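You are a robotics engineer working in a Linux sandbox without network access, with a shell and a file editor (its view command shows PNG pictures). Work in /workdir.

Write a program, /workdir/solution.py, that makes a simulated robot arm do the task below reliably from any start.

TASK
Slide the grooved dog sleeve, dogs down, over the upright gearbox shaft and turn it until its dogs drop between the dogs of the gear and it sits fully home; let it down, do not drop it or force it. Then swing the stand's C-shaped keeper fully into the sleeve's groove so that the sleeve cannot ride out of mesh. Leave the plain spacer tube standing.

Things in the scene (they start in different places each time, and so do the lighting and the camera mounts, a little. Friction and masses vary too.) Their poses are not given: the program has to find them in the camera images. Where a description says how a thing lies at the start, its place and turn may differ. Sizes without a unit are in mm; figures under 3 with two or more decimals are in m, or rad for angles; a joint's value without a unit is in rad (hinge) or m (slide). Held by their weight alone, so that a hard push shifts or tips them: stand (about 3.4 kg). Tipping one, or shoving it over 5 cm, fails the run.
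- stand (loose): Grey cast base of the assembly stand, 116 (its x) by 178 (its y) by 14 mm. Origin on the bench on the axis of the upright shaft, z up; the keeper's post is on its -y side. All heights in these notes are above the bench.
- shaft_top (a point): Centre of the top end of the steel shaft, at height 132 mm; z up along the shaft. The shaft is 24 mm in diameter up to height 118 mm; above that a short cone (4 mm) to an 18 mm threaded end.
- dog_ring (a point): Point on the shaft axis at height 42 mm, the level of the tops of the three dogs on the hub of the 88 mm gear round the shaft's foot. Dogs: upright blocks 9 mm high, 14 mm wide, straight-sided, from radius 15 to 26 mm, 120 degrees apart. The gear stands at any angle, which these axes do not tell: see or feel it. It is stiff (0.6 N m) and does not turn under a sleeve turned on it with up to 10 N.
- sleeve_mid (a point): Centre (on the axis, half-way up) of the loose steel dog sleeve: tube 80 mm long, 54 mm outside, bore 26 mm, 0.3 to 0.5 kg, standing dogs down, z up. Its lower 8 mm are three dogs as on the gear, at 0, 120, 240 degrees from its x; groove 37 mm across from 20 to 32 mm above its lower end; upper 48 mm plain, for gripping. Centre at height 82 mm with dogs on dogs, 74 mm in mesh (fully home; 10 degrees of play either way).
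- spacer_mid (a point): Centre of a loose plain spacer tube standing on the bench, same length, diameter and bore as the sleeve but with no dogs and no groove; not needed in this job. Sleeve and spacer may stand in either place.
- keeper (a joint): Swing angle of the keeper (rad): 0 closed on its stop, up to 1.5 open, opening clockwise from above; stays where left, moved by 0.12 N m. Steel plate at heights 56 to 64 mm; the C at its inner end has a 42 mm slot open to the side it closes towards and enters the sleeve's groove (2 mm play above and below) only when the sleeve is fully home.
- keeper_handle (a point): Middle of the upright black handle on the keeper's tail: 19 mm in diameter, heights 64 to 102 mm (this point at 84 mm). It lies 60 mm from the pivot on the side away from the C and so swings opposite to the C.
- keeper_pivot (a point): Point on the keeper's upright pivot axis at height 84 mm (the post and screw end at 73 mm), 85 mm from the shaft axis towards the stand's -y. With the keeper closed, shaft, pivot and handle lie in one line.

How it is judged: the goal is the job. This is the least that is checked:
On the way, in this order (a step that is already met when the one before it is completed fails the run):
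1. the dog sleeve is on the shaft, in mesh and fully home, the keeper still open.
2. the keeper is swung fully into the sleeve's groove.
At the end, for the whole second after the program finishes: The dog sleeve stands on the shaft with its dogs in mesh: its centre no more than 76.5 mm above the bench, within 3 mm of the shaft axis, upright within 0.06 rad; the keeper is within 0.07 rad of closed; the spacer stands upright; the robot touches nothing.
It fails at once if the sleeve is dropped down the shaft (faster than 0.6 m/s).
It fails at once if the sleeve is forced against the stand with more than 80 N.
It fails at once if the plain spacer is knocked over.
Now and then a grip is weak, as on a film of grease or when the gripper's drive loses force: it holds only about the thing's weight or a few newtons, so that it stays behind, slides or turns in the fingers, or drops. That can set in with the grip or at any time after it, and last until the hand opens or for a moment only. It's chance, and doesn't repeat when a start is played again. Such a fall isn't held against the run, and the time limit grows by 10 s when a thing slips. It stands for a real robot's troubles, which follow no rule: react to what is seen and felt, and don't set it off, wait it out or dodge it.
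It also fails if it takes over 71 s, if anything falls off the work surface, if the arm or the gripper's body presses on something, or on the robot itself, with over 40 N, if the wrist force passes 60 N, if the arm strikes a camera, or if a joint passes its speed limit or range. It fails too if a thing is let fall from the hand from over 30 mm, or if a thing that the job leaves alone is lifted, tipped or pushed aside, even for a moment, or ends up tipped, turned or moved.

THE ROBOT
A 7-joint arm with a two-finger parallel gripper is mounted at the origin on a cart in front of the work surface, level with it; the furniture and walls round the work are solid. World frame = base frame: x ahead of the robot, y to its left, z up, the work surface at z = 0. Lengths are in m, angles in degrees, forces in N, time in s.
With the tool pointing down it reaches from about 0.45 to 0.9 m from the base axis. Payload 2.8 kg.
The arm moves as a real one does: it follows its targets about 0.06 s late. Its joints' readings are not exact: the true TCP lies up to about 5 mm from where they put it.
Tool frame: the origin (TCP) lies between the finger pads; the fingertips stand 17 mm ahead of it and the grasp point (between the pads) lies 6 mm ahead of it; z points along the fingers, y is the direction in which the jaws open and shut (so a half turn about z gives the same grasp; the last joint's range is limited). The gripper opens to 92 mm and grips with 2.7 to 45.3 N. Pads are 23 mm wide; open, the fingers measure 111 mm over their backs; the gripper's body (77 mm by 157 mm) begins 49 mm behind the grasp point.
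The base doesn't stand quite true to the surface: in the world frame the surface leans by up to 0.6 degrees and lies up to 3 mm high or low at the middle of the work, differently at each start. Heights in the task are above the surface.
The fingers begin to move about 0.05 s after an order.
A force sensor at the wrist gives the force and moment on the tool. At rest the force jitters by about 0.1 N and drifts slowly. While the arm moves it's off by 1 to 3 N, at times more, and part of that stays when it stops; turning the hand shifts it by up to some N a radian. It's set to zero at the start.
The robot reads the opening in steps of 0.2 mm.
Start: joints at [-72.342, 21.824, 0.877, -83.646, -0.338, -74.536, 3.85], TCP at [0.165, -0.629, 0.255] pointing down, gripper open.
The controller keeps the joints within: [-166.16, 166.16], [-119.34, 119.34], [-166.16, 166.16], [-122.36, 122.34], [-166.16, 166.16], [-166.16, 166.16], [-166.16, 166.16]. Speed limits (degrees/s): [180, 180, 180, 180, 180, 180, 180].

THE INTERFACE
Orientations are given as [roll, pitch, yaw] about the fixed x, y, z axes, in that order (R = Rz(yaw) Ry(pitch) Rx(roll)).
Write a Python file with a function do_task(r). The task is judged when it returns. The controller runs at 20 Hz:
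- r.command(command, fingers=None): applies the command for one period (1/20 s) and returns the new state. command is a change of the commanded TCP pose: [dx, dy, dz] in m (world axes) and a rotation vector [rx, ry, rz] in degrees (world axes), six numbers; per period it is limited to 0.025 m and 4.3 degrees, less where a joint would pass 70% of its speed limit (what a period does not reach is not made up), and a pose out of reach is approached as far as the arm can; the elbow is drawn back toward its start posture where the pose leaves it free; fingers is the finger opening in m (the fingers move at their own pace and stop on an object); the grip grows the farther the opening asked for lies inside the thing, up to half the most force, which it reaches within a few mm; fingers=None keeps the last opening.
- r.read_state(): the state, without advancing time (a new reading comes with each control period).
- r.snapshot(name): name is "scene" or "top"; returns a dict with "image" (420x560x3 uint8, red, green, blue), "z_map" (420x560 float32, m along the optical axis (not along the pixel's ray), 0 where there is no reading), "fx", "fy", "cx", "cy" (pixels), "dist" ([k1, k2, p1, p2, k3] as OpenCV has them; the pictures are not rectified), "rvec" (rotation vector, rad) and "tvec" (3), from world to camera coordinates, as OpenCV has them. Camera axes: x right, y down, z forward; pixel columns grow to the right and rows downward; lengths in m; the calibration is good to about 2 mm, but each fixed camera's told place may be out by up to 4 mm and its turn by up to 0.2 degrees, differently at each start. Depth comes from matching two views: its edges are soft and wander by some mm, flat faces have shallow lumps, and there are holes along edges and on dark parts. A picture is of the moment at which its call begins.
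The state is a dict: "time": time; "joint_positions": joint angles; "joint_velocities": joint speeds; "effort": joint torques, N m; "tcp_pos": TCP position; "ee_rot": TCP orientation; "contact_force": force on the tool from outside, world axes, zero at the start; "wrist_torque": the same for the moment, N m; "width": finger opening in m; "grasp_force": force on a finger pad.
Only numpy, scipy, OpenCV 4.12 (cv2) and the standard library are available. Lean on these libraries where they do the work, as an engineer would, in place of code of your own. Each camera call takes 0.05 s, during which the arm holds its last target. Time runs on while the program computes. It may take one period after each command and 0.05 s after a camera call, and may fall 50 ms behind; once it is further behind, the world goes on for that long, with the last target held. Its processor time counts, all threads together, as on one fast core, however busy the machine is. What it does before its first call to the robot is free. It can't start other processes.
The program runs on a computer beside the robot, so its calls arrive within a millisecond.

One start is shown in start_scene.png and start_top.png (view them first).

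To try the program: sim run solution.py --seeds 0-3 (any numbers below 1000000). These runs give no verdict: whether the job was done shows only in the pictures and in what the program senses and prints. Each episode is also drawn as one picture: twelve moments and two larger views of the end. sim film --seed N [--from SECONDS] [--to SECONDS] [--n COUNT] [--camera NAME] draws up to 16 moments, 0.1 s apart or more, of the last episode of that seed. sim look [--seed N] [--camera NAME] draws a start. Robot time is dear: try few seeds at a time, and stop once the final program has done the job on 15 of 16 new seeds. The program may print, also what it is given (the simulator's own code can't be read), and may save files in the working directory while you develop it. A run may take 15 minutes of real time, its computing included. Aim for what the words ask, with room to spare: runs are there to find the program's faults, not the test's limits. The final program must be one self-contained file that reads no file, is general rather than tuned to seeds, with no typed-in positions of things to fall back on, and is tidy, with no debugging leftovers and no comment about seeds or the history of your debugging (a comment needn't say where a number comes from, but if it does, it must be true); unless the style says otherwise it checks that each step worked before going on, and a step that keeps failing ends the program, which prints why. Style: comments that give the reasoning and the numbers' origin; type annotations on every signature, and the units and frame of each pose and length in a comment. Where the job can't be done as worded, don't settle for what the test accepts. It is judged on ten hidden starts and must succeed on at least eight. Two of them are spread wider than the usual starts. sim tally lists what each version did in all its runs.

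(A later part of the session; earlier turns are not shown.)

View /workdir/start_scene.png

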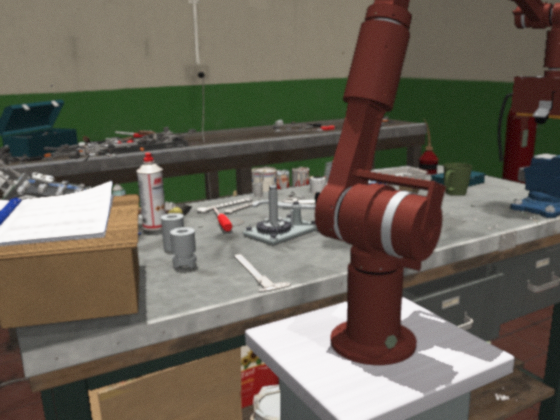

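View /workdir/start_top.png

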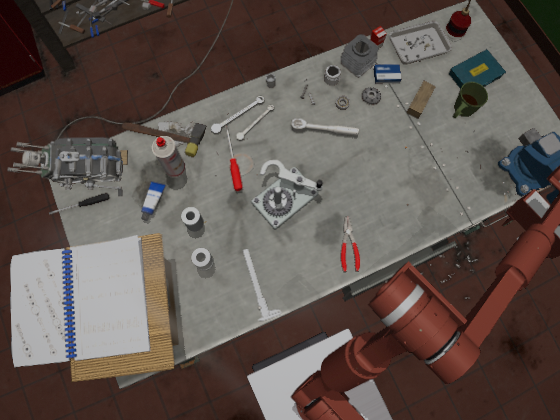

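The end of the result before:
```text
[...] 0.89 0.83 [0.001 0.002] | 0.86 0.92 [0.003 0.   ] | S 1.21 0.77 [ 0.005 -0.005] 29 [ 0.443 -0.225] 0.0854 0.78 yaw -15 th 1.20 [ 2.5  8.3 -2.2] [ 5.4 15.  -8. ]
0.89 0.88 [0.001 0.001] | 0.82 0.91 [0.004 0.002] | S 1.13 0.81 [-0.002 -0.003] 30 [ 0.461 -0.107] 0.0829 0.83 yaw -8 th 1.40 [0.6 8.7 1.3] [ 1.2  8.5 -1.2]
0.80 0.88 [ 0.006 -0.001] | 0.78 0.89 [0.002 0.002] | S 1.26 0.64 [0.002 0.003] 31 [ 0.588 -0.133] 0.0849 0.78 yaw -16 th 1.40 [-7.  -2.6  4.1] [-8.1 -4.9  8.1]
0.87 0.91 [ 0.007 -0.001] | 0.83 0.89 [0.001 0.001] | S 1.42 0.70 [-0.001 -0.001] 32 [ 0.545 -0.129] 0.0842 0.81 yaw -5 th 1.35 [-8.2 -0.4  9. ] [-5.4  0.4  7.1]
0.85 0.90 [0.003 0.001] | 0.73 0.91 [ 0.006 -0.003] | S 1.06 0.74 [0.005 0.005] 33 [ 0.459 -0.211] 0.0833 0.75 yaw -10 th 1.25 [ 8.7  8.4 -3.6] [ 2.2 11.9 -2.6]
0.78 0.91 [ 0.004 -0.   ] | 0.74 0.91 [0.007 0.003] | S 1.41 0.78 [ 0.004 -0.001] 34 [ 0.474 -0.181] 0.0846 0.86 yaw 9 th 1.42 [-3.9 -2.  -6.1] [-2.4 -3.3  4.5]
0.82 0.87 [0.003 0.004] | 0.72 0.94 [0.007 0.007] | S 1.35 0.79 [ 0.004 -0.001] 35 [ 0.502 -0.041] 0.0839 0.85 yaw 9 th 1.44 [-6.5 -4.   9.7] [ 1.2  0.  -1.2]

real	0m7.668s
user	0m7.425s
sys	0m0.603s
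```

```bash
cd /workdir; cat lib.py > e1.py; sed '1d;/^if __name__/,$d' p1.py >> e1.py; cat >> e1.py <<'E'
from scipy.spatial.transform import Rotation as Ro
def do_task(r):
    gt=pickle.load(open('gt.pk','rb'));i=[k for k,f in enumerate(sorted(glob.glob('data/c*'))) if '127074' in f][0]
    tubes,S,P,H=gt[i];print(tubes,S)
    sl=max(tubes,key=lambda t:t[0])
    L=[];s=r.read_state();c=np.r_[s['tcp_pos'],s['ee_rot'][2]];tag=['']
    shots={}
    def step(d=(0,0,0,0),f=None):
        nonlocal s,c
        s=r.command([d[0],d[1],d[2],0,0,d[3]],f);c=c+d
        L.append((tag[0],c.copy(),f,s))
    def move(g,v=.35,f=None):
        d=np.array(g)-c;n=int(max(np.linalg.norm(d[:3])/v*20*1.57,abs(d[3])/4.2*1.57,6))+1
        for w in np.diff(.5-.5*np.cos(np.linspace(0,np.pi,n+1))): step(d*w,f)
    def wait(n,f=None):
        for _ in range(n): step(f=f)
    tag[0]='go';move([.45,-.35,.26,-30],f=0.0);shots['a']=r.snapshot('scene');move([*S,.18,0]);wait(10);shots['b']=r.snapshot('scene');shots['c']=r.snapshot('top')
    tag[0]='ztouch';move([*S,.165,0]);wait(4);f0=s['contact_force']
    while s['contact_force'][2]-f0[2]<8 and c[2]>.135: step((0,0,-.0006,0))
    wait(6);zt=s['tcp_pos'][2];tag[0]='up';move([*S,.165,0]);tag[0]='open';wait(16,.06);move([*S,.115,0],.2)
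    for yaw in(0,90):
        tag[0]='turn';move([*S,.115,yaw],f=.05);wait(6);f0=s['contact_force'];tag[0]='probe';w=.05
        while w>.02 and np.linalg.norm((s['contact_force']-f0)[:2])<4: w-=.001;step(f=w)
        wait(6);tag[0]='open';wait(5,.05)
    tag[0]='turnback';move([*S,.2,90]);move([*sl,.2,0],f=.092);move([*sl,.066,0],.2);wait(6);f0=s['contact_force'];tag[0]='probe2';w=.076
    wait(6,w)
    while w>.04: w-=.001;step(f=w)
    wait(5);tag[0]='lift';move([*sl,.12,0],.15);wait(10);shots['d']=r.snapshot('scene');tag[0]='spin';move([*sl,.12,60]);wait(6);move([*sl,.12,0]);wait(6)
    tag[0]='down';move([*sl,.072,0],.15);wait(4);f0=s['contact_force']
    while s['contact_force'][2]-f0[2]<12 and c[2]>.055: step((0,0,-.0004,0))
    wait(6);tag[0]='rel';wait(10,.09);move([*sl,.2,0])
    pickle.dump((L,shots),open('e1.pk','wb'))
E
sim run e1.py --seeds 0 --film; cat > pl.py <<'E'
import pickle,numpy as np,sys
L=pickle.load(open(sys.argv[1],'rb'))[0]
np.set_printoptions(suppress=True,linewidth=200)
for k,(t,c,f,s) in enumerate(L):
    if t in('probe','probe2','ztouch','down') or k%3==0:
        print('%5.2f %-6s'%(s['time'],t),'z%.1f y%.0f'%(c[2]*1e3,c[3]),'e %.1f %.1f %.1f'%tuple((s['tcp_pos']-c[:3])*1e3),'F %.1f %.1f %.1f'%tuple(s['contact_force']),'M %.2f %.2f %.2f'%tuple(s['wrist_torque']),'w',f and round(f*1e3),'%.1f g%.1f'%(s['width']*1e3,s['grasp_force']))
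E
python3 pl.py e1.pk
```

```text
seed 0: ran (27.6 s)
  peaks (forces smoothed over 0.04 s; joint_speed as a share of its limit): {'wrist_N': 10.96, 'joint_speed': 0.59}
  printed:
    [array([0.5247, 0.0636]), array([0.4216, 0.2049])] [ 0.5222 -0.159 ]
seed 0 drawn, picture: /workdir/pics/film_37_0.png
1 run
 0.05 go     z255.2 y-75 e -0.5 -0.5 0.1 F 0.2 0.0 -0.1 M -0.00 -0.02 0.01 w 0.0 91.6 g0.0
 0.20 go     z255.4 y-74 e -9.1 -5.9 1.7 F -1.3 -0.1 -0.1 M -0.05 0.06 -0.00 w 0.0 63.8 g0.0
 0.35 go     z255.7 y-71 e -12.0 -8.0 1.1 F -0.8 1.2 0.8 M -0.03 0.05 0.01 w 0.0 25.5 g0.0
 0.50 go     z256.1 y-67 e -9.4 -8.5 0.5 F -0.6 -0.0 0.3 M 0.00 0.01 -0.01 w 0.0 1.6 g0.0
 0.65 go     z256.6 y-62 e -12.8 -10.4 0.5 F -1.6 1.0 0.0 M -0.00 0.06 0.00 w 0.0 0.4 g0.0
 0.80 go     z257.2 y-56 e -13.0 -11.0 0.7 F -1.8 0.2 -0.8 M -0.01 0.04 0.01 w 0.0 0.4 g0.0
 0.95 go     z257.8 y-51 e -13.0 -11.0 0.8 F -2.2 -0.8 -0.8 M -0.00 0.05 0.00 w 0.0 0.4 g0.0
 1.10 go     z258.4 y-45 e -11.0 -9.2 0.9 F -1.3 0.4 -0.4 M 0.05 0.01 0.02 w 0.0 0.4 g0.0
 1.25 go     z259.0 y-40 e -10.0 -7.7 1.0 F -2.4 -0.0 0.0 M 0.00 0.05 0.02 w 0.0 0.4 g0.0
 1.40 go     z259.4 y-35 e -8.1 -5.6 1.0 F -2.4 1.1 -0.5 M 0.02 0.07 0.02 w 0.0 0.4 g0.0
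 1.55 go     z259.8 y-32 e -6.8 -2.7 0.7 F -2.6 0.4 -0.0 M 0.01 0.05 0.01 w 0.0 0.4 g0.0
 1.70 go     z260.0 y-30 e -5.5 -0.9 0.6 F -2.9 -0.4 -0.1 M -0.01 0.07 0.01 w 0.0 0.4 g0.0
 1.90 go     z259.5 y-30 e -3.4 -0.8 0.8 F -2.6 -0.6 -0.1 M -0.01 0.09 0.02 w None 0.4 g0.0
 2.05 go     z252.4 y-27 e -8.9 -13.6 3.8 F -3.0 -2.1 0.5 M -0.14 0.18 0.02 w None 0.4 g0.0
 2.20 go     z238.2 y-22 e -9.1 -15.8 4.4 F -4.4 -1.5 0.2 M -0.04 0.11 0.01 w None 0.4 g0.0
 2.35 go     z220.0 y-15 e -9.0 -16.7 5.3 F -3.5 -1.1 -0.4 M -0.04 0.10 0.01 w None 0.4 g0.0
 2.50 go     z201.8 y-8 e -8.0 -14.4 6.2 F -4.5 -1.7 -0.4 M -0.03 0.13 0.03 w None 0.4 g0.0
 2.65 go     z187.6 y-3 e -5.0 -7.1 5.3 F -3.7 -1.6 -0.1 M -0.03 0.12 0.03 w None 0.4 g0.0
 2.80 go     z180.5 y-0 e -3.1 -1.3 2.7 F -3.6 -1.8 -1.0 M -0.02 0.12 0.04 w None 0.4 g0.0
 2.95 go     z180.0 y0 e -2.7 1.3 0.4 F -3.9 -1.9 0.1 M -0.03 0.11 0.03 w None 0.4 g0.0
 3.10 go     z180.0 y0 e -4.8 -0.9 -0.8 F -4.0 -1.7 -0.2 M -0.05 0.12 0.03 w None 0.4 g0.0
 3.25 go     z180.0 y0 e -4.6 -1.7 -0.4 F -4.1 -2.2 0.0 M -0.06 0.12 0.03 w None 0.4 g0.0
 3.50 ztouch z179.3 y0 e -3.0 -0.0 0.7 F -4.2 -1.6 0.1 M -0.03 0.12 0.03 w None 0.4 g0.0
 3.55 ztouch z177.2 y0 e -2.9 -0.3 2.1 F -4.4 -2.1 -0.1 M -0.04 0.13 0.04 w None 0.4 g0.0
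 3.60 ztouch z174.2 y0 e -2.2 -0.7 3.6 F -4.7 -1.9 -0.4 M -0.06 0.15 0.02 w None 0.4 g0.0
 3.65 ztouch z170.8 y0 e -1.4 -1.0 4.8 F -4.2 -2.1 0.1 M -0.05 0.11 0.03 w None 0.4 g0.0
 3.70 ztouch z167.8 y0 e -1.4 -1.0 4.5 F -4.1 -2.2 0.1 M -0.04 0.10 0.05 w None 0.4 g0.0
 3.75 ztouch z165.7 y0 e -1.8 -1.0 3.3 F -4.2 -1.9 -0.5 M -0.04 0.13 0.05 w None 0.4 g0.0
 3.80 ztouch z165.0 y-0 e -2.3 -0.9 1.7 F -4.1 -2.2 -0.2 M -0.05 0.14 0.03 w None 0.4 g0.0
 3.85 ztouch z165.0 y-0 e -2.5 -0.9 0.7 F -4.1 -2.1 -0.2 M -0.04 0.14 0.02 w None 0.4 g0.0
 3.90 ztouch z165.0 y-0 e -2.7 -0.9 0.4 F -4.1 -2.2 -0.1 M -0.06 0.13 0.04 w None 0.4 g0.0
 3.95 ztouch z165.0 y-0 e -3.1 -0.8 0.2 F -4.2 -1.9 -0.0 M -0.05 0.12 0.04 w None 0.4 g0.0
 4.00 ztouch z165.0 y-0 e -3.4 -0.7 0.0 F -4.5 -1.8 0.0 M -0.04 0.14 0.03 w None 0.4 g0.0
 4.05 ztouch z164.4 y-0 e -3.7 -0.7 0.3 F -4.2 -1.9 0.1 M -0.04 0.14 0.04 w None 0.4 g0.0
 4.10 ztouch z163.8 y-0 e -3.7 -0.6 0.4 F -4.2 -2.0 0.0 M -0.04 0.13 0.04 w None 0.4 g0.0
 4.15 ztouch z163.2 y-0 e -3.8 -0.6 0.4 F -4.1 -2.0 0.0 M -0.04 0.13 0.03 w None 0.4 g0.0
 4.20 ztouch z162.6 y-0 e -3.8 -0.6 0.4 F -4.0 -2.0 0.2 M -0.05 0.12 0.03 w None 0.4 g0.0
 4.25 ztouch z162.0 y-0 e -3.8 -0.7 0.4 F -4.0 -2.1 0.2 M -0.05 0.12 0.03 w None 0.4 g0.0
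 4.30 ztouch z161.4 y-0 e -3.8 -0.7 0.3 F -4.0 -2.0 0.0 M -0.05 0.13 0.04 w None 0.4 g0.0
 4.35 ztouch z160.8 y-0 e -3.8 -0.7 0.3 F -4.2 -2.2 -0.3 M -0.05 0.13 0.03 w None 0.4 g0.0
 4.40 ztouch z160.2 y-0 e -3.8 -0.7 0.3 F -4.4 -1.9 -0.1 M -0.05 0.12 0.04 w None 0.4 g0.0
 4.45 ztouch z159.6 y-0 e -3.8 -0.7 0.4 F -4.0 -1.9 -0.3 M -0.05 0.12 0.04 w None 0.4 g0.0
 4.50 ztouch z159.0 y-0 e -3.7 -0.7 0.4 F -4.0 -2.0 -0.0 M -0.06 0.12 0.04 w None 0.4 g0.0
 4.55 ztouch z158.4 y-0 e -3.7 -0.7 0.4 F -4.0 -1.8 -0.0 M -0.06 0.12 0.04 w None 0.4 g0.0
 4.60 ztouch z157.8 y-0 e -3.7 -0.7 0.4 F -4.0 -1.9 0.0 M -0.04 0.12 0.03 w None 0.4 g0.0
 4.65 ztouch z157.2 y-0 e -3.7 -0.7 0.4 F -4.1 -2.0 -0.1 M -0.05 0.14 0.04 w None 0.4 g0.0
 4.70 ztouch z156.6 y-0 e -3.6 -0.7 0.5 F -4.3 -2.1 0.1 M -0.05 0.13 0.03 w None 0.4 g0.0
 4.75 ztouch z156.0 y-0 e -3.6 -0.7 0.5 F -4.3 -2.2 0.2 M -0.06 0.13 0.04 w None 0.4 g0.0
 4.80 ztouch z155.4 y-0 e -3.5 -0.7 0.5 F -4.3 -2.0 -0.2 M -0.05 0.13 0.04 w None 0.4 g0.0
 4.85 ztouch z154.8 y-0 e -3.5 -0.7 0.6 F -4.1 -2.2 -0.1 M -0.04 0.13 0.04 w None 0.4 g0.0
 4.90 ztouch z154.2 y-0 e -3.4 -0.8 0.6 F -4.1 -2.0 0.0 M -0.05 0.13 0.03 w None 0.4 g0.0
 4.95 ztouch z153.6 y-0 e -3.4 -0.8 0.7 F -4.1 -1.8 -0.1 M -0.05 0.13 0.03 w None 0.4 g0.0
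 5.00 ztouch z153.0 y-0 e -3.4 -0.8 1.0 F -4.3 -1.9 1.8 M -0.02 0.14 0.05 w None 0.4 g0.8
 5.05 ztouch z152.4 y-0 e -3.4 -0.8 1.6 F -4.4 -1.7 4.0 M 0.01 0.11 0.03 w None 0.4 g2.0
 5.10 ztouch z151.8 y-0 e -3.4 -0.8 2.2 F -4.5 -1.6 5.6 M 0.04 0.11 0.02 w None 0.4 g2.9
 5.15 ztouch z151.2 y-0 e -3.3 -0.8 2.7 F -6.3 -0.9 8.8 M 0.16 0.43 0.04 w None 0.4 g4.5
 5.20 ztouch z151.2 y-0 e -3.3 -0.8 2.7 F -6.7 -0.8 9.4 M 0.20 0.52 0.03 w None 0.4 g4.8
 5.25 ztouch z151.2 y-0 e -3.3 -0.8 2.7 F -6.7 -1.0 9.1 M 0.18 0.51 0.04 w None 0.4 g4.6
 5.30 ztouch z151.2 y-0 e -3.3 -0.8 2.7 F -6.4 -0.8 8.8 M 0.18 0.48 0.03 w None 0.4 g4.4
 5.35 ztouch z151.2 y-0 e -3.4 -0.8 2.7 F -6.4 -0.8 8.9 M 0.16 0.48 0.04 w None 0.4 g4.4
 5.40 ztouch z151.2 y-0 e -3.4 -0.8 2.7 F -6.5 -0.8 8.7 M 0.18 0.47 0.03 w None 0.4 g4.4
 5.45 ztouch z151.2 y-0 e -3.4 -0.8 2.7 F -6.4 -0.9 8.8 M 0.17 0.47 0.04 w None 0.4 g4.4
 5.60 up     z156.6 y-0 e -3.3 -0.8 -2.4 F -4.4 -2.0 -0.3 M -0.04 0.13 0.03 w None 0.4 g0.0
 5.75 up     z164.3 y-0 e -3.2 -0.8 -3.7 F -4.0 -2.2 0.3 M -0.06 0.13 0.04 w None 0.4 g0.0
 5.90 open   z165.0 y0 e -3.1 -0.8 -0.8 F -4.1 -2.1 0.0 M -0.05 0.13 0.03 w 60 6.0 g0.0
 6.05 open   z165.0 y0 e -3.3 -0.8 -0.4 F -4.1 -2.0 -0.1 M -0.05 0.12 0.03 w 60 40.8 g0.0
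 6.20 open   z165.0 y0 e -3.3 -0.8 0.2 F -4.0 -1.9 -0.1 M -0.05 0.12 0.04 w 60 59.1 g0.0
 6.35 open   z165.0 y0 e -3.2 -0.8 0.6 F -4.1 -1.9 -0.1 M -0.05 0.12 0.04 w 60 60.0 g0.0
 6.50 open   z165.0 y0 e -3.2 -0.8 1.1 F -4.2 -1.9 -0.2 M -0.05 0.13 0.03 w 60 60.0 g0.0
 6.65 open   z163.1 y0 e -3.2 -0.8 3.0 F -4.1 -2.0 0.2 M -0.05 0.15 0.04 w None 60.0 g0.0
 6.80 open   z140.0 y0 e -0.5 -1.4 11.5 F -2.5 -2.8 -0.4 M -0.10 -0.04 0.03 w None 60.0 g0.0
 6.95 open   z116.9 y0 e -1.6 -1.1 7.0 F -4.5 -2.0 -0.3 M -0.05 0.13 0.04 w None 60.0 g0.0
 7.10 turn   z115.0 y-0 e -2.3 -1.1 0.8 F -4.1 -1.8 0.2 M -0.05 0.11 0.04 w 50 54.9 g0.0
 7.25 turn   z115.0 y-0 e -2.6 -1.0 0.8 F -4.2 -1.8 -0.2 M -0.06 0.14 0.04 w 50 50.2 g0.0
 7.40 turn   z115.0 y0 e -2.9 -0.9 0.7 F -4.1 -2.0 0.1 M -0.05 0.13 0.04 w None 50.0 g0.0
 7.55 turn   z115.0 y0 e -3.2 -0.8 0.3 F -3.9 -1.9 0.1 M -0.05 0.12 0.04 w None 50.0 g0.0
 7.70 probe  z115.0 y0 e -3.6 -0.7 -0.0 F -3.9 -1.9 -0.1 M -0.05 0.12 0.03 w 49 50.0 g0.0
 7.75 probe  z115.0 y0 e -3.7 -0.7 -0.1 F -4.0 -1.8 -0.1 M -0.04 0.11 0.03 w 48 49.3 g0.0
 7.80 probe  z115.0 y0 e -3.8 -0.7 -0.2 F -3.8 -1.7 -0.0 M -0.05 0.12 0.03 w 47 48.4 g0.0
 7.85 probe  z115.0 y0 e -3.8 -0.7 -0.3 F -3.9 -1.9 0.0 M -0.04 0.12 0.03 w 46 47.5 g0.0
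 7.90 probe  z115.0 y0 e -3.9 -0.7 -0.3 F -3.9 -1.8 0.1 M -0.04 0.11 0.02 w 45 46.6 g0.0
 7.95 probe  z115.0 y0 e -4.0 -0.6 -0.4 F -3.9 -1.8 0.0 M -0.04 0.11 0.03 w 44 45.5 g0.0
 8.00 probe  z115.0 y0 e -4.2 -0.6 -0.5 F -4.0 -1.9 0.1 M -0.03 0.11 0.03 w 43 44.6 g0.0
 8.05 probe  z115.0 y0 e -4.2 -0.6 -0.5 F -4.0 -1.8 -0.1 M -0.05 0.11 0.04 w 42 43.5 g0.0
 8.10 probe  z115.0 y0 e -4.1 -0.6 -0.4 F -3.8 -1.8 0.1 M -0.05 0.12 0.04 w 41 42.6 g0.0
 8.15 probe  z115.0 y0 e -3.9 -0.7 -0.3 F -4.1 -1.9 0.1 M -0.03 0.12 0.03 w 40 41.4 g0.0
 8.20 probe  z115.0 y0 e -3.8 -0.7 -0.2 F -4.0 -1.9 0.1 M -0.04 0.12 0.03 w 39 40.5 g0.0
 8.25 probe  z115.0 y0 e -3.6 -0.7 -0.1 F -4.0 -2.1 0.2 M -0.05 0.11 0.04 w 38 39.6 g0.0
 8.30 probe  z115.0 y0 e -3.6 -0.7 0.0 F -4.0 -2.0 0.1 M -0.06 0.12 0.03 w 37 38.5 g0.0
 8.35 probe  z115.0 y0 e -3.5 -0.8 0.1 F -4.2 -2.1 0.3 M -0.04 0.12 0.04 w 36 37.6 g0.0
 8.40 probe  z115.0 y0 e -3.4 -0.8 0.1 F -4.2 -2.1 0.2 M -0.05 0.13 0.02 w 35 36.5 g0.0
 8.45 probe  z115.0 y0 e -3.4 -0.8 0.1 F -4.2 -2.0 0.3 M -0.05 0.13 0.04 w 34 35.6 g0.0
 8.50 probe  z115.0 y0 e -3.4 -0.8 0.2 F -4.0 -2.0 0.1 M -0.05 0.11 0.03 w 33 34.5 g0.0
 8.55 probe  z115.0 y0 e -3.3 -0.8 0.2 F -4.2 -2.0 0.1 M -0.04 0.11 0.04 w 32 33.6 g0.0
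 8.60 probe  z115.0 y0 e -3.3 -0.8 0.2 F -4.1 -2.0 0.1 M -0.04 0.12 0.05 w 31 32.5 g0.0
 8.65 probe  z115.0 y0 e -3.3 -0.8 0.2 F -4.1 -2.1 0.0 M -0.05 0.12 0.02 w 30 31.6 g0.0
 8.70 probe  z115.0 y0 e -3.3 -0.8 0.2 F -4.1 -2.0 0.1 M -0.04 0.13 0.03 w 29 30.5 g0.0
 8.75 probe  z115.0 y0 e -3.3 -0.8 0.2 F -4.2 -2.0 0.0 M -0.05 0.12 0.04 w 28 29.6 g0.0
 8.80 probe  z115.0 y0 e -3.3 -0.8 0.2 F -4.1 -2.0 0.1 M -0.06 0.13 0.03 w 27 28.4 g0.0
 8.85 probe  z115.0 y0 e -3.3 -0.8 0.2 F -4.1 -2.0 0.1 M -0.05 0.13 0.04 w 26 27.6 g0.0
 8.90 probe  z115.0 y0 e -3.3 -0.8 0.2 F -4.2 -2.0 0.1 M -0.04 0.13 0.03 w 25 26.4 g0.0
 8.95 probe  z115.0 y0 e -3.3 -0.8 0.2 F -4.2 -2.0 0.1 M -0.06 0.11 0.03 w 24 25.5 g0.0
 9.00 probe  z115.0 y0 e -3.3 -1.3 0.3 F -4.1 -2.3 0.4 M -0.04 0.13 0.04 w 23 24.6 g0.0
 9.05 probe  z115.0 y0 e -3.4 -1.5 0.3 F -4.0 -1.8 0.1 M 0.03 0.08 0.03 w 22 23.5 g10.7
 9.10 probe  z115.0 y0 e -3.4 -1.5 0.3 F -4.0 -2.2 -0.2 M -0.07 0.06 0.02 w 21 23.3 g22.6
 9.15 probe  z115.0 y0 e -3.4 -1.5 0.3 F -3.9 -2.6 -0.2 M -0.10 0.07 -0.01 w 20 23.3 g22.7
 9.20 probe  z115.0 y0 e -3.4 -1.5 0.3 F -3.9 -2.4 -0.2 M -0.06 0.06 -0.02 w None 23.3 g22.6
 9.25 probe  z115.0 y0 e -3.4 -1.5 0.3 F -3.9 -2.4 -0.1 M -0.08 0.07 -0.02 w None 23.3 g22.6
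 9.30 probe  z115.0 y0 e -3.4 -1.5 0.3 F -3.8 -2.4 -0.1 M -0.08 0.05 -0.02 w None 23.3 g22.6
 9.35 probe  z115.0 y0 e -3.4 -1.5 0.3 F -3.7 -2.4 -0.2 M -0.07 0.04 -0.04 w None 23.3 g22.6
 9.40 probe  z115.0 y0 e -3.4 -1.5 0.3 F -3.7 -2.4 -0.1 M -0.07 0.05 -0.04 w None 23.3 g22.6
 9.45 probe  z115.0 y0 e -3.4 -1.5 0.3 F -3.7 -2.3 -0.2 M -0.08 0.03 -0.04 w None 23.3 g22.6
 9.50 open   z115.0 y0 e -3.4 -1.5 0.3 F -3.8 -2.4 -0.2 M -0.07 0.05 -0.04 w 50 23.3 g22.6
 9.65 open   z115.0 y0 e -3.4 -0.8 0.2 F -4.1 -2.4 0.2 M -0.05 0.12 0.05 w 50 46.4 g0.0
 9.80 turn   z115.0 y1 e -3.0 0.9 0.1 F -4.2 -2.0 0.1 M -0.05 0.13 0.04 w 50 50.0 g0.0
 9.95 turn   z115.0 y5 e -2.9 0.2 -0.0 F -4.4 -2.1 -0.2 M -0.07 0.12 0.04 w 50 50.0 g0.0
10.10 turn   z115.0 y12 e -1.7 0.2 -0.3 F -4.1 -2.5 0.0 M -0.07 0.15 0.03 w 50 50.0 g0.0
10.25 turn   z115.0 y21 e -1.3 0.1 -0.2 F -5.4 -2.9 0.1 M -0.08 0.13 0.04 w 50 50.0 g0.0
10.40 turn   z115.0 y33 e -1.3 0.1 -0.2 F -4.9 -3.5 0.3 M -0.09 0.14 0.05 w 50 50.0 g0.0
10.55 turn   z115.0 y45 e -1.3 0.1 -0.2 F -4.1 -4.8 0.4 M -0.13 0.14 0.06 w 50 50.0 g0.0
10.70 turn   z115.0 y57 e -1.4 0.1 -0.3 F -3.4 -5.9 0.9 M -0.16 0.13 0.06 w 50 50.0 g0.0
10.85 turn   z115.0 y69 e -1.4 0.1 -0.2 F -4.0 -6.7 -0.5 M -0.18 0.11 0.06 w 50 50.0 g0.0
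11.00 turn   z115.0 y78 e -1.4 0.1 -0.3 F -3.0 -6.7 -0.4 M -0.19 0.09 0.08 w 50 50.0 g0.0
11.15 turn   z115.0 y85 e -1.4 0.1 -0.3 F -3.2 -6.9 -0.3 M -0.21 0.08 0.08 w 50 50.0 g0.0
11.30 turn   z115.0 y89 e -1.4 0.1 -0.2 F -2.8 -7.4 0.1 M -0.21 0.08 0.06 w 50 50.0 g0.0
11.45 turn   z115.0 y90 e -1.6 -0.1 -0.2 F -2.3 -7.2 -0.3 M -0.21 0.06 0.08 w None 50.0 g0.0
11.60 turn   z115.0 y90 e -2.6 -0.7 -0.1 F -2.4 -7.0 0.0 M -0.21 0.07 0.08 w None 50.0 g0.0
11.75 probe  z115.0 y90 e -3.4 -0.8 -0.0 F -2.2 -7.3 0.0 M -0.22 0.08 0.07 w 49 50.0 g0.0
11.80 probe  z115.0 y90 e -3.7 -0.8 -0.0 F -2.2 -7.1 0.0 M -0.21 0.07 0.07 w 48 49.3 g0.0
11.85 probe  z115.0 y90 e -3.9 -0.8 -0.0 F -2.3 -7.2 0.0 M -0.22 0.07 0.07 w 47 48.4 g0.0
11.90 probe  z115.0 y90 e -4.1 -0.7 0.0 F -2.0 -7.2 -0.1 M -0.20 0.07 0.07 w 46 47.5 g0.0
11.95 probe  z115.0 y90 e -4.4 -0.7 0.0 F -1.9 -7.2 -0.2 M -0.22 0.06 0.08 w 45 46.6 g0.0
12.00 probe  z115.0 y90 e -4.5 -0.6 0.1 F -2.2 -7.1 -0.3 M -0.21 0.08 0.07 w 44 45.5 g0.0
12.05 probe  z115.0 y90 e -4.4 -0.6 0.4 F -2.3 -7.1 -0.4 M -0.20 0.07 0.07 w 43 44.6 g0.0
12.10 probe  z115.0 y90 e -4.1 -0.7 0.8 F -2.3 -7.1 -0.1 M -0.20 0.07 0.08 w 42 43.5 g0.0
12.15 probe  z115.0 y90 e -3.8 -0.7 1.0 F -2.0 -7.1 -0.0 M -0.22 0.06 0.08 w 41 42.6 g0.0
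12.20 probe  z115.0 y90 e -3.7 -0.8 1.0 F -2.2 -7.1 0.0 M -0.21 0.08 0.07 w 40 41.4 g0.0
12.25 probe  z115.0 y90 e -3.6 -0.8 0.9 F -2.2 -6.9 -0.1 M -0.22 0.08 0.07 w 39 40.5 g0.0
12.30 probe  z115.0 y90 e -3.5 -0.8 0.8 F -2.4 -6.9 -0.2 M -0.20 0.07 0.07 w 38 39.6 g0.0
12.35 probe  z115.0 y90 e -3.4 -0.8 0.7 F -2.3 -6.9 -0.1 M -0.21 0.08 0.06 w 37 38.5 g0.0
12.40 probe  z115.0 y90 e -3.4 -0.8 0.6 F -2.5 -6.9 -0.0 M -0.20 0.08 0.08 w 36 37.6 g0.0
12.45 probe  z115.0 y90 e -3.3 -0.8 0.5 F -2.4 -7.0 0.1 M -0.20 0.02 0.07 w 35 36.5 g0.2
12.50 probe  z115.0 y90 e -2.9 -0.8 0.5 F -1.0 -7.1 -0.7 M -0.26 -0.13 0.08 w 34 35.6 g0.6
12.55 probe  z115.0 y90 e -2.5 -0.7 0.5 F -0.0 -7.2 -1.3 M -0.28 -0.30 0.04 w 33 34.5 g1.1
12.60 probe  z115.0 y90 e -2.0 -0.7 0.5 F 1.6 -7.6 -2.5 M -0.34 -0.55 0.05 w 32 33.6 g1.9
12.65 probe  z115.0 y90 e -1.6 -0.7 0.5 F 3.1 -8.2 -3.9 M -0.42 -0.81 0.05 w None 32.5 g2.7
12.70 probe  z115.0 y90 e -1.4 -0.7 0.5 F 3.5 -8.4 -4.2 M -0.42 -0.87 0.05 w None 32.3 g2.9
12.75 probe  z115.0 y90 e -1.3 -0.7 0.5 F 3.3 -8.3 -4.1 M -0.43 -0.87 0.05 w None 32.0 g2.9
12.80 probe  z115.0 y90 e -1.3 -0.7 0.5 F 3.4 -8.2 -4.0 M -0.42 -0.87 0.06 w None 32.0 g2.9
12.85 probe  z115.0 y90 e -1.3 -0.7 0.5 F 3.3 -8.3 -4.0 M -0.43 -0.85 0.04 w None 32.0 g2.8
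12.90 probe  z115.0 y90 e -1.3 -0.7 0.5 F 3.4 -8.2 -4.0 M -0.43 -0.86 0.05 w None 32.0 g2.8
12.95 open   z115.0 y90 e -1.3 -0.7 0.5 F 3.3 -8.3 -4.1 M -0.43 -0.86 0.07 w 50 32.0 g2.8
13.10 open   z115.0 y90 e -3.5 -1.1 0.5 F -2.2 -6.8 -0.3 M -0.20 0.08 0.08 w 50 48.4 g0.0
13.25 turnback z127.4 y90 e -4.7 -0.5 -9.7 F -2.4 -6.7 -2.4 M -0.19 0.07 0.08 w None 50.0 g0.0
13.40 turnback z173.8 y90 e -5.5 -1.8 -18.0 F -2.0 -7.1 -0.4 M -0.20 0.10 0.08 w None 50.0 g0.0
13.55 turnback z200.0 y90 e -2.6 -1.6 -4.4 F -2.4 -6.9 1.7 M -0.24 0.06 0.07 w None 50.0 g0.0
13.70 turnback z200.0 y88 e -3.5 -3.8 -0.4 F -2.5 -7.3 -0.2 M -0.20 0.08 0.07 w 92 65.9 g0.0
13.85 turnback z200.0 y83 e -3.5 -9.4 0.2 F -3.1 -7.4 0.4 M -0.24 0.09 0.08 w 92 89.8 g0.0
14.00 turnback z200.0 y75 e -2.6 -9.5 0.2 F -3.3 -6.3 1.0 M -0.19 0.09 0.08 w 92 91.6 g0.0
14.15 turnback z200.0 y65 e -2.6 -11.2 0.2 F -3.7 -5.2 -0.1 M -0.18 0.11 0.07 w 92 91.6 g0.0
14.30 turnback z200.0 y53 e -2.4 -12.1 0.3 F -3.9 -5.3 0.3 M -0.17 0.12 0.07 w 92 91.6 g0.0
14.45 turnback z200.0 y41 e -2.3 -12.0 0.3 F -4.4 -4.7 -0.5 M -0.13 0.14 0.07 w 92 91.6 g0.0
14.60 turnback z200.0 y29 e -2.1 -9.9 0.4 F -4.6 -3.8 0.1 M -0.12 0.14 0.04 w 92 91.6 g0.0
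14.75 turnback z200.0 y18 e -2.4 -8.3 0.4 F -4.6 -3.6 0.2 M -0.08 0.13 0.04 w 92 91.6 g0.0
14.90 turnback z200.0 y9 e -3.7 -6.6 0.3 F -5.3 -3.1 -0.5 M -0.07 0.15 0.03 w 92 91.6 g0.0
15.05 turnback z200.0 y3 e -4.0 -4.4 0.3 F -4.7 -2.6 0.6 M -0.03 0.13 0.04 w 92 91.6 g0.0
15.20 turnback z200.0 y0 e -4.0 -1.8 0.3 F -4.0 -2.0 0.1 M -0.03 0.12 0.02 w 92 91.6 g0.0
15.35 turnback z197.3 y-0 e -3.8 -0.7 2.4 F -4.3 -2.3 -0.0 M -0.05 0.13 0.04 w None 91.6 g0.0
15.50 turnback z183.6 y-0 e -1.5 -0.6 7.1 F -4.0 -2.2 1.0 M -0.05 0.12 0.04 w None 91.6 g0.0
15.65 turnback z160.8 y-0 e -2.3 -0.8 8.5 F -3.5 -2.9 -0.0 M -0.03 0.12 0.03 w None 91.6 g0.0
15.80 turnback z133.0 y-0 e -2.5 -0.8 9.3 F -3.9 -1.6 0.3 M -0.04 0.12 0.05 w None 91.6 g0.0
15.95 turnback z105.2 y-0 e -2.6 -0.8 8.7 F -4.1 -1.7 -0.2 M -0.05 0.12 0.03 w None 91.6 g0.0
16.10 turnback z82.4 y-0 e -2.8 -0.8 6.5 F -3.7 -2.1 -0.2 M -0.05 0.12 0.03 w None 91.6 g0.0
16.25 turnback z68.7 y-0 e -3.1 -0.9 3.2 F -4.0 -2.5 -0.2 M -0.05 0.13 0.04 w None 91.6 g0.0
16.40 turnback z66.0 y0 e -3.2 -0.9 0.2 F -4.5 -2.2 -0.1 M -0.05 0.13 0.04 w None 91.6 g0.0
16.55 turnback z66.0 y0 e -3.2 -0.8 0.3 F -4.1 -1.9 0.1 M -0.05 0.12 0.02 w None 91.6 g0.0
16.70 probe2 z66.0 y0 e -3.3 -0.8 0.3 F -4.2 -1.9 0.0 M -0.04 0.12 0.04 w 76 91.6 g0.0
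16.75 probe2 z66.0 y0 e -3.4 -0.8 0.3 F -4.3 -1.8 0.1 M -0.04 0.12 0.02 w 76 86.0 g0.0
16.80 probe2 z66.0 y0 e -3.5 -0.8 0.2 F -4.1 -1.9 0.0 M -0.04 0.13 0.04 w 76 79.5 g0.0
16.85 probe2 z66.0 y0 e -3.5 -0.9 0.2 F -4.1 -1.9 0.1 M -0.05 0.12 0.04 w 76 77.3 g0.0
16.90 probe2 z66.0 y0 e -3.6 -0.9 0.1 F -3.9 -2.0 0.1 M -0.04 0.12 0.05 w 76 76.4 g0.0
16.95 probe2 z66.0 y0 e -3.7 -0.9 0.0 F -4.0 -2.1 0.0 M -0.05 0.12 0.03 w 76 76.2 g0.0
17.00 probe2 z66.0 y0 e -3.7 -0.9 -0.0 F -4.1 -2.1 0.1 M -0.05 0.13 0.04 w 75 76.2 g0.0
17.05 probe2 z66.0 y0 e -3.8 -0.9 -0.1 F -4.0 -2.2 0.1 M -0.04 0.11 0.03 w 74 75.3 g0.0
17.10 probe2 z66.0 y0 e -3.9 -0.9 -0.1 F -3.9 -1.9 0.2 M -0.03 0.12 0.03 w 73 74.4 g0.0
17.15 probe2 z66.0 y0 e -3.9 -0.9 -0.2 F -4.2 -2.1 0.1 M -0.05 0.12 0.03 w 72 73.5 g0.0
17.20 probe2 z66.0 y0 e -4.0 -1.0 -0.2 F -4.0 -2.1 0.1 M -0.04 0.11 0.03 w 71 72.6 g0.0
17.25 probe2 z66.0 y0 e -4.0 -1.0 -0.3 F -4.3 -2.0 0.1 M -0.05 0.12 0.03 w 70 71.5 g0.0
17.30 probe2 z66.0 y0 e -4.1 -1.0 -0.3 F -4.2 -2.1 0.1 M -0.04 0.12 0.02 w 69 70.6 g0.0
17.35 probe2 z66.0 y0 e -4.0 -1.0 -0.3 F -4.1 -2.1 -0.1 M -0.06 0.11 0.03 w 68 69.4 g0.0
17.40 probe2 z66.0 y0 e -3.9 -0.9 -0.2 F -4.2 -2.1 0.0 M -0.05 0.12 0.03 w 67 68.5 g0.0
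17.45 probe2 z66.0 y0 e -3.7 -0.9 -0.1 F -4.2 -2.2 -0.0 M -0.04 0.12 0.03 w 66 67.6 g0.0
17.50 probe2 z66.0 y0 e -3.6 -0.9 -0.0 F -4.2 -2.3 -0.0 M -0.07 0.12 0.03 w 65 66.5 g0.0
17.55 probe2 z66.0 y0 e -3.5 -0.9 0.1 F -4.2 -2.2 -0.2 M -0.07 0.13 0.03 w 64 65.6 g0.0
17.60 probe2 z66.0 y0 e -3.4 -0.8 0.1 F -4.3 -2.3 -0.3 M -0.06 0.14 0.03 w 63 64.5 g0.0
17.65 probe2 z66.0 y0 e -3.3 -0.8 0.1 F -4.3 -2.2 -0.3 M -0.07 0.13 0.04 w 62 63.6 g0.0
17.70 probe2 z66.0 y0 e -3.3 -0.8 0.2 F -4.3 -2.2 -0.2 M -0.05 0.13 0.03 w 61 62.5 g0.0
17.75 probe2 z66.0 y0 e -3.3 -0.8 0.2 F -4.3 -2.2 -0.2 M -0.06 0.12 0.03 w 60 61.6 g0.0
17.80 probe2 z66.0 y0 e -3.3 -0.8 0.2 F -4.3 -2.0 -0.1 M -0.04 0.12 0.03 w 59 60.5 g0.0
17.85 probe2 z66.0 y0 e -3.3 -0.8 0.2 F -4.3 -2.1 -0.3 M -0.06 0.13 0.04 w 58 59.6 g0.0
17.90 probe2 z66.0 y0 e -3.3 -0.8 0.2 F -4.3 -2.1 -0.2 M -0.07 0.13 0.03 w 57 58.5 g0.0
17.95 probe2 z66.0 y0 e -3.2 -0.6 0.2 F -4.1 -1.2 -0.1 M 0.04 0.10 0.04 w 56 57.6 g0.2
18.00 probe2 z66.0 y0 e -3.2 -0.3 0.2 F -4.1 -1.0 -0.2 M 0.11 0.09 0.03 w 55 56.4 g0.4
18.05 probe2 z66.0 y0 e -3.2 -0.2 0.2 F -4.0 -1.3 0.0 M 0.11 0.12 0.04 w 54 55.6 g0.4
18.10 probe2 z66.0 y0 e -3.3 -0.2 0.2 F -4.1 -1.3 -0.1 M 0.10 0.12 0.02 w 53 54.7 g0.4
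18.15 probe2 z66.0 y0 e -3.3 -0.4 0.2 F -3.9 -1.3 -0.1 M 0.14 0.09 0.04 w 52 53.8 g22.6
18.20 probe2 z66.0 y0 e -3.3 -0.4 0.2 F -4.1 -1.3 -0.3 M 0.15 0.10 0.04 w 51 53.8 g22.6
18.25 probe2 z66.0 y0 e -3.3 -0.5 0.2 F -4.2 -1.3 -0.2 M 0.16 0.13 0.04 w 50 53.8 g22.6
18.30 probe2 z66.0 y0 e -3.3 -0.5 0.2 F -3.9 -1.3 -0.2 M 0.17 0.12 0.04 w 49 53.8 g22.6
18.35 probe2 z66.0 y0 e -3.3 -0.6 0.2 F -4.0 -1.3 -0.4 M 0.15 0.11 0.04 w 48 53.8 g22.6
18.40 probe2 z66.0 y0 e -3.3 -0.6 0.2 F -4.0 -1.3 -0.4 M 0.15 0.11 0.05 w 47 53.8 g22.6
18.45 probe2 z66.0 y0 e -3.3 -0.7 0.2 F -4.1 -1.4 -0.3 M 0.17 0.12 0.03 w 46 53.8 g22.6
18.50 probe2 z66.0 y0 e -3.3 -0.7 0.2 F -4.1 -1.4 -0.3 M 0.16 0.11 0.04 w 45 53.8 g22.6
18.55 probe2 z66.0 y0 e -3.3 -0.8 0.2 F -4.0 -1.3 -0.3 M 0.18 0.12 0.03 w 44 53.8 g22.6
18.60 probe2 z66.0 y0 e -3.3 -0.8 0.2 F -4.2 -1.3 -0.3 M 0.16 0.12 0.03 w 43 53.8 g22.6
18.65 probe2 z66.0 y0 e -3.3 -0.8 0.2 F -4.0 -1.3 -0.5 M 0.16 0.12 0.04 w 42 53.8 g22.6
18.70 probe2 z66.0 y0 e -3.3 -0.8 0.2 F -4.0 -1.4 -0.4 M 0.15 0.10 0.03 w 41 53.8 g22.6
18.75 probe2 z66.0 y0 e -3.3 -0.8 0.2 F -4.1 -1.4 -0.5 M 0.16 0.13 0.05 w 40 53.8 g22.6
18.80 probe2 z66.0 y0 e -3.3 -0.8 0.2 F -4.1 -1.3 -0.6 M 0.16 0.12 0.04 w None 53.8 g22.6
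18.85 probe2 z66.0 y0 e -3.3 -0.9 0.2 F -4.1 -1.4 -0.5 M 0.14 0.11 0.05 w None 53.8 g22.6
18.90 probe2 z66.0 y0 e -3.3 -0.9 0.2 F -4.1 -1.4 -0.6 M 0.14 0.12 0.03 w None 53.8 g22.6
18.95 probe2 z66.0 y0 e -3.3 -0.9 0.2 F -4.0 -1.4 -0.6 M 0.14 0.12 0.03 w None 53.8 g22.6
19.00 probe2 z66.0 y0 e -3.3 -0.9 0.2 F -4.1 -1.6 -0.5 M 0.13 0.11 0.03 w None 53.8 g22.6
19.10 lift   z69.6 y0 e -4.1 -1.3 -3.3 F -3.8 -2.0 -3.7 M -0.04 0.08 0.03 w None 53.8 g22.6
19.25 lift   z86.0 y0 e -5.8 -1.8 -8.4 F -5.3 -2.1 -4.0 M -0.06 0.14 0.04 w None 53.8 g22.6
19.40 lift   z106.5 y0 e -3.1 -0.8 -6.6 F -3.9 -2.3 -4.1 M -0.04 0.10 0.04 w None 53.8 g22.6
19.55 lift   z119.1 y0 e -2.8 -0.6 -2.1 F -4.1 -2.0 -3.1 M -0.03 0.13 0.04 w None 53.8 g22.6
19.70 lift   z120.0 y-0 e -3.2 -0.6 0.5 F -4.3 -2.0 -3.9 M -0.04 0.15 0.03 w None 53.8 g22.6
19.85 lift   z120.0 y-0 e -3.2 -0.7 0.6 F -3.9 -2.0 -3.8 M -0.02 0.10 0.03 w None 53.8 g22.6
20.00 lift   z120.0 y-0 e -3.2 -0.8 0.6 F -4.1 -1.9 -3.4 M -0.03 0.12 0.03 w None 53.8 g22.6
20.20 spin   z120.0 y0 e -3.2 -0.9 0.6 F -4.1 -2.0 -3.3 M -0.03 0.14 0.03 w None 53.8 g22.6
20.35 spin   z120.0 y4 e -2.9 -1.1 0.5 F -4.6 -2.3 -3.6 M -0.04 0.15 0.04 w None 53.8 g22.6
20.50 spin   z120.0 y13 e -1.6 -0.6 0.8 F -4.7 -2.8 -3.5 M -0.05 0.12 0.02 w None 53.8 g22.6
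20.65 spin   z120.0 y24 e -1.4 -0.5 0.9 F -4.3 -3.6 -3.7 M -0.08 0.14 0.04 w None 53.8 g22.6
20.80 spin   z120.0 y36 e -1.5 -0.5 0.8 F -4.8 -4.5 -3.4 M -0.12 0.16 0.06 w None 53.8 g22.6
20.95 spin   z120.0 y47 e -1.5 -0.5 0.8 F -4.8 -5.2 -3.3 M -0.14 0.14 0.06 w None 53.8 g22.6
21.10 spin   z120.0 y56 e -1.5 -0.6 0.8 F -3.6 -5.3 -3.4 M -0.17 0.13 0.06 w None 53.8 g22.6
21.25 spin   z120.0 y60 e -1.5 -0.6 0.8 F -3.5 -5.7 -3.3 M -0.18 0.12 0.07 w None 53.8 g22.6
21.40 spin   z120.0 y60 e -1.9 -0.5 0.7 F -3.8 -5.5 -3.4 M -0.18 0.12 0.06 w None 53.8 g22.6
21.55 spin   z120.0 y60 e -2.6 -0.9 0.5 F -4.0 -5.4 -3.6 M -0.16 0.11 0.06 w None 53.8 g22.6
21.70 spin   z120.0 y59 e -3.1 -1.1 0.6 F -3.9 -5.8 -3.5 M -0.18 0.11 0.07 w None 53.8 g22.6
21.85 spin   z120.0 y53 e -4.4 -1.3 0.7 F -3.0 -5.5 -2.5 M -0.17 0.10 0.07 w None 53.8 g22.6
22.00 spin   z120.0 y44 e -5.2 -1.4 0.4 F -4.2 -4.6 -3.1 M -0.16 0.10 0.06 w None 53.8 g22.6
22.15 spin   z120.0 y32 e -5.1 -1.4 0.5 F -4.3 -4.1 -3.9 M -0.10 0.13 0.06 w None 53.8 g22.6
22.30 spin   z120.0 y20 e -5.1 -1.3 0.5 F -4.1 -2.9 -3.6 M -0.08 0.14 0.05 w None 53.8 g22.6
22.45 spin   z120.0 y10 e -5.0 -1.2 0.4 F -4.4 -2.2 -3.4 M -0.06 0.15 0.03 w None 53.8 g22.6
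22.60 spin   z120.0 y2 e -4.9 -1.2 0.4 F -4.9 -2.0 -3.1 M -0.05 0.14 0.03 w None 53.8 g22.6
22.75 spin   z120.0 y-0 e -4.9 -1.1 0.4 F -4.2 -1.8 -3.4 M -0.03 0.15 0.04 w None 53.8 g22.6
22.90 spin   z120.0 y-0 e -4.2 -1.0 0.5 F -4.0 -1.6 -3.3 M -0.03 0.13 0.03 w None 53.8 g22.6
23.05 spin   z120.0 y-0 e -3.8 -1.0 0.4 F -4.2 -2.1 -3.1 M -0.05 0.12 0.05 w None 53.8 g22.6
23.10 down   z119.0 y-0 e -3.7 -0.9 1.2 F -4.1 -1.8 -3.0 M -0.03 0.11 0.03 w None 53.8 g22.6
23.15 down   z116.2 y-0 e -3.7 -0.8 3.2 F -4.3 -1.7 -2.7 M -0.03 0.16 0.03 w None 53.8 g22.6
23.20 down   z111.7 y-0 e -3.2 -0.7 5.6 F -5.9 -1.7 -1.7 M -0.05 0.28 0.05 w None 53.8 g22.6
23.25 down   z106.0 y-0 e -1.8 -0.5 7.1 F -4.3 -2.0 -2.3 M -0.03 0.16 0.03 w None 53.8 g22.6
23.30 down   z99.4 y-0 e -0.6 -0.3 7.8 F -3.2 -1.8 -2.0 M -0.02 0.01 0.03 w None 53.8 g22.6
23.35 down   z92.6 y-0 e -1.2 -0.3 7.7 F -4.0 -1.5 -3.1 M -0.04 0.16 0.05 w None 53.8 g22.6
23.40 down   z86.0 y-0 e -1.9 -0.5 6.9 F -4.2 -1.9 -3.3 M -0.04 0.14 0.02 w None 53.8 g22.6
23.45 down   z80.3 y-0 e -2.5 -0.6 5.7 F -4.7 -1.8 -3.6 M -0.03 0.15 0.04 w None 53.8 g22.6
23.50 down   z75.8 y-0 e -2.9 -0.7 4.3 F -4.4 -1.2 -4.4 M -0.04 0.14 0.03 w None 53.8 g22.6
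23.55 down   z73.0 y-0 e -3.2 -0.8 2.6 F -3.8 -1.7 -4.2 M -0.04 0.14 0.03 w None 53.8 g22.6
23.60 down   z72.0 y0 e -3.3 -0.9 0.8 F -3.8 -2.0 -4.2 M -0.05 0.14 0.04 w None 53.8 g22.6
23.65 down   z72.0 y0 e -3.4 -0.9 -0.2 F -4.5 -2.2 -4.0 M -0.06 0.13 0.05 w None 53.8 g22.6
23.70 down   z72.0 y0 e -3.1 -0.9 -0.1 F -4.3 -2.0 -2.9 M -0.03 0.13 0.04 w None 53.8 g22.6
23.75 down   z72.0 y0 e -3.2 -0.9 -0.2 F -4.6 -1.9 -3.6 M -0.04 0.15 0.03 w None 53.8 g22.6
23.80 down   z72.0 y0 e -3.1 -0.9 -0.2 F -4.0 -1.9 -3.3 M -0.04 0.12 0.02 w None 53.8 g22.6
23.85 down   z71.6 y0 e -3.1 -0.8 0.2 F -4.3 -1.9 -3.4 M -0.03 0.15 0.03 w None 53.8 g22.6
23.90 down   z71.2 y0 e -3.0 -0.8 0.5 F -4.1 -1.9 -3.4 M -0.03 0.12 0.03 w None 53.8 g22.6
23.95 down   z70.8 y0 e -3.0 -0.7 0.8 F -4.0 -1.9 -3.5 M -0.03 0.12 0.04 w None 53.8 g22.6
24.00 down   z70.4 y0 e -3.0 -0.7 1.0 F -4.3 -2.0 -3.4 M -0.03 0.15 0.02 w None 53.8 g22.6
24.05 down   z70.0 y0 e -3.0 -0.7 1.1 F -4.2 -1.7 -3.6 M -0.05 0.13 0.04 w None 53.8 g22.6
24.10 down   z69.6 y0 e -3.0 -0.7 1.0 F -4.1 -1.8 -3.5 M -0.05 0.14 0.04 w None 53.8 g22.6
24.15 down   z69.2 y0 e -3.1 -0.7 1.0 F -4.1 -1.8 -3.3 M -0.04 0.14 0.03 w None 53.8 g22.6
24.20 down   z68.8 y0 e -3.1 -0.7 0.9 F -4.0 -2.0 -3.3 M -0.04 0.12 0.04 w None 53.8 g22.6
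24.25 down   z68.4 y0 e -3.2 -0.7 0.8 F -3.8 -1.9 -3.2 M -0.04 0.13 0.03 w None 53.8 g22.6
24.30 down   z68.0 y0 e -3.2 -0.7 0.8 F -3.9 -2.0 -3.4 M -0.04 0.12 0.04 w None 53.8 g22.6
24.35 down   z67.6 y0 e -3.2 -0.7 0.7 F -4.0 -2.0 -3.1 M -0.05 0.13 0.04 w None 53.8 g22.6
24.40 down   z67.2 y0 e -3.2 -0.7 0.7 F -4.1 -2.0 -3.3 M -0.04 0.14 0.04 w None 53.8 g22.6
24.45 down   z66.8 y0 e -3.3 -0.7 0.7 F -4.3 -2.2 -3.2 M -0.05 0.15 0.03 w None 53.8 g22.6
24.50 down   z66.4 y0 e -3.3 -0.7 0.6 F -4.3 -2.1 -3.4 M -0.02 0.14 0.03 w None 53.8 g22.6
24.55 down   z66.0 y0 e -3.3 -0.7 0.6 F -4.1 -1.8 -3.3 M -0.03 0.14 0.03 w None 53.8 g22.6
24.60 down   z65.6 y0 e -3.3 -0.7 0.6 F -4.1 -1.7 -3.1 M -0.03 0.13 0.04 w None 53.8 g22.6
24.65 down   z65.2 y0 e -3.2 -0.7 0.9 F -4.5 -1.6 0.0 M 0.03 0.16 0.04 w None 53.8 g22.6
24.70 down   z64.8 y0 e -3.3 -0.7 1.3 F -4.6 -1.5 1.6 M 0.09 0.15 0.03 w None 53.8 g22.6
24.75 down   z64.4 y0 e -3.3 -0.7 1.7 F -4.7 -1.4 3.6 M 0.10 0.16 0.03 w None 53.8 g22.6
24.80 down   z64.0 y0 e -3.2 -0.7 2.1 F -5.3 -1.2 6.7 M 0.12 0.29 0.03 w None 53.8 g22.6
24.85 down   z63.6 y0 e -3.2 -0.7 2.4 F -6.7 -1.3 8.9 M 0.13 0.51 0.02 w None 53.8 g22.6
24.90 down   z63.6 y0 e -3.2 -0.7 2.4 F -7.1 -1.4 9.7 M 0.11 0.58 0.02 w None 53.8 g22.6
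24.95 down   z63.6 y0 e -3.2 -0.7 2.4 F -7.2 -1.4 9.9 M 0.12 0.63 0.02 w None 53.8 g22.6
25.00 down   z63.6 y0 e -3.2 -0.7 2.4 F -7.6 -1.3 10.2 M 0.11 0.64 0.02 w None 53.8 g22.6
25.05 down   z63.6 y0 e -3.2 -0.7 2.4 F -7.6 -1.4 10.4 M 0.10 0.67 0.02 w None 53.8 g22.6
25.10 down   z63.6 y0 e -3.2 -0.7 2.4 F -7.5 -1.4 10.4 M 0.10 0.64 0.04 w None 53.8 g22.6
25.15 down   z63.6 y0 e -3.2 -0.7 2.4 F -7.5 -1.4 10.4 M 0.12 0.66 0.02 w None 53.8 g22.6
25.30 rel    z63.6 y0 e -2.0 -0.6 1.0 F -4.3 -2.0 0.3 M -0.04 0.13 0.04 w 90 69.7 g0.0
25.45 rel    z63.6 y0 e -2.5 -0.8 0.4 F -3.9 -1.9 0.1 M -0.04 0.10 0.03 w 90 88.9 g0.0
25.60 rel    z63.6 y0 e -2.9 -0.8 0.2 F -4.0 -2.1 0.2 M -0.04 0.13 0.03 w 90 90.0 g0.0
25.75 rel    z71.4 y0 e -4.9 -1.2 -6.8 F -4.5 -1.7 -0.5 M -0.04 0.12 0.05 w None 90.0 g0.0
25.90 rel    z107.6 y0 e -6.4 -2.5 -16.9 F -4.3 -1.8 -1.3 M -0.05 0.13 0.03 w None 90.0 g0.0
26.05 rel    z156.0 y0 e -5.0 -3.0 -17.9 F -4.9 -2.9 0.0 M -0.07 0.12 0.03 w None 90.0 g0.0
26.20 rel    z192.2 y0 e -4.3 -1.1 -11.1 F -4.5 -2.4 -0.2 M -0.05 0.12 0.04 w None 90.0 g0.0
```

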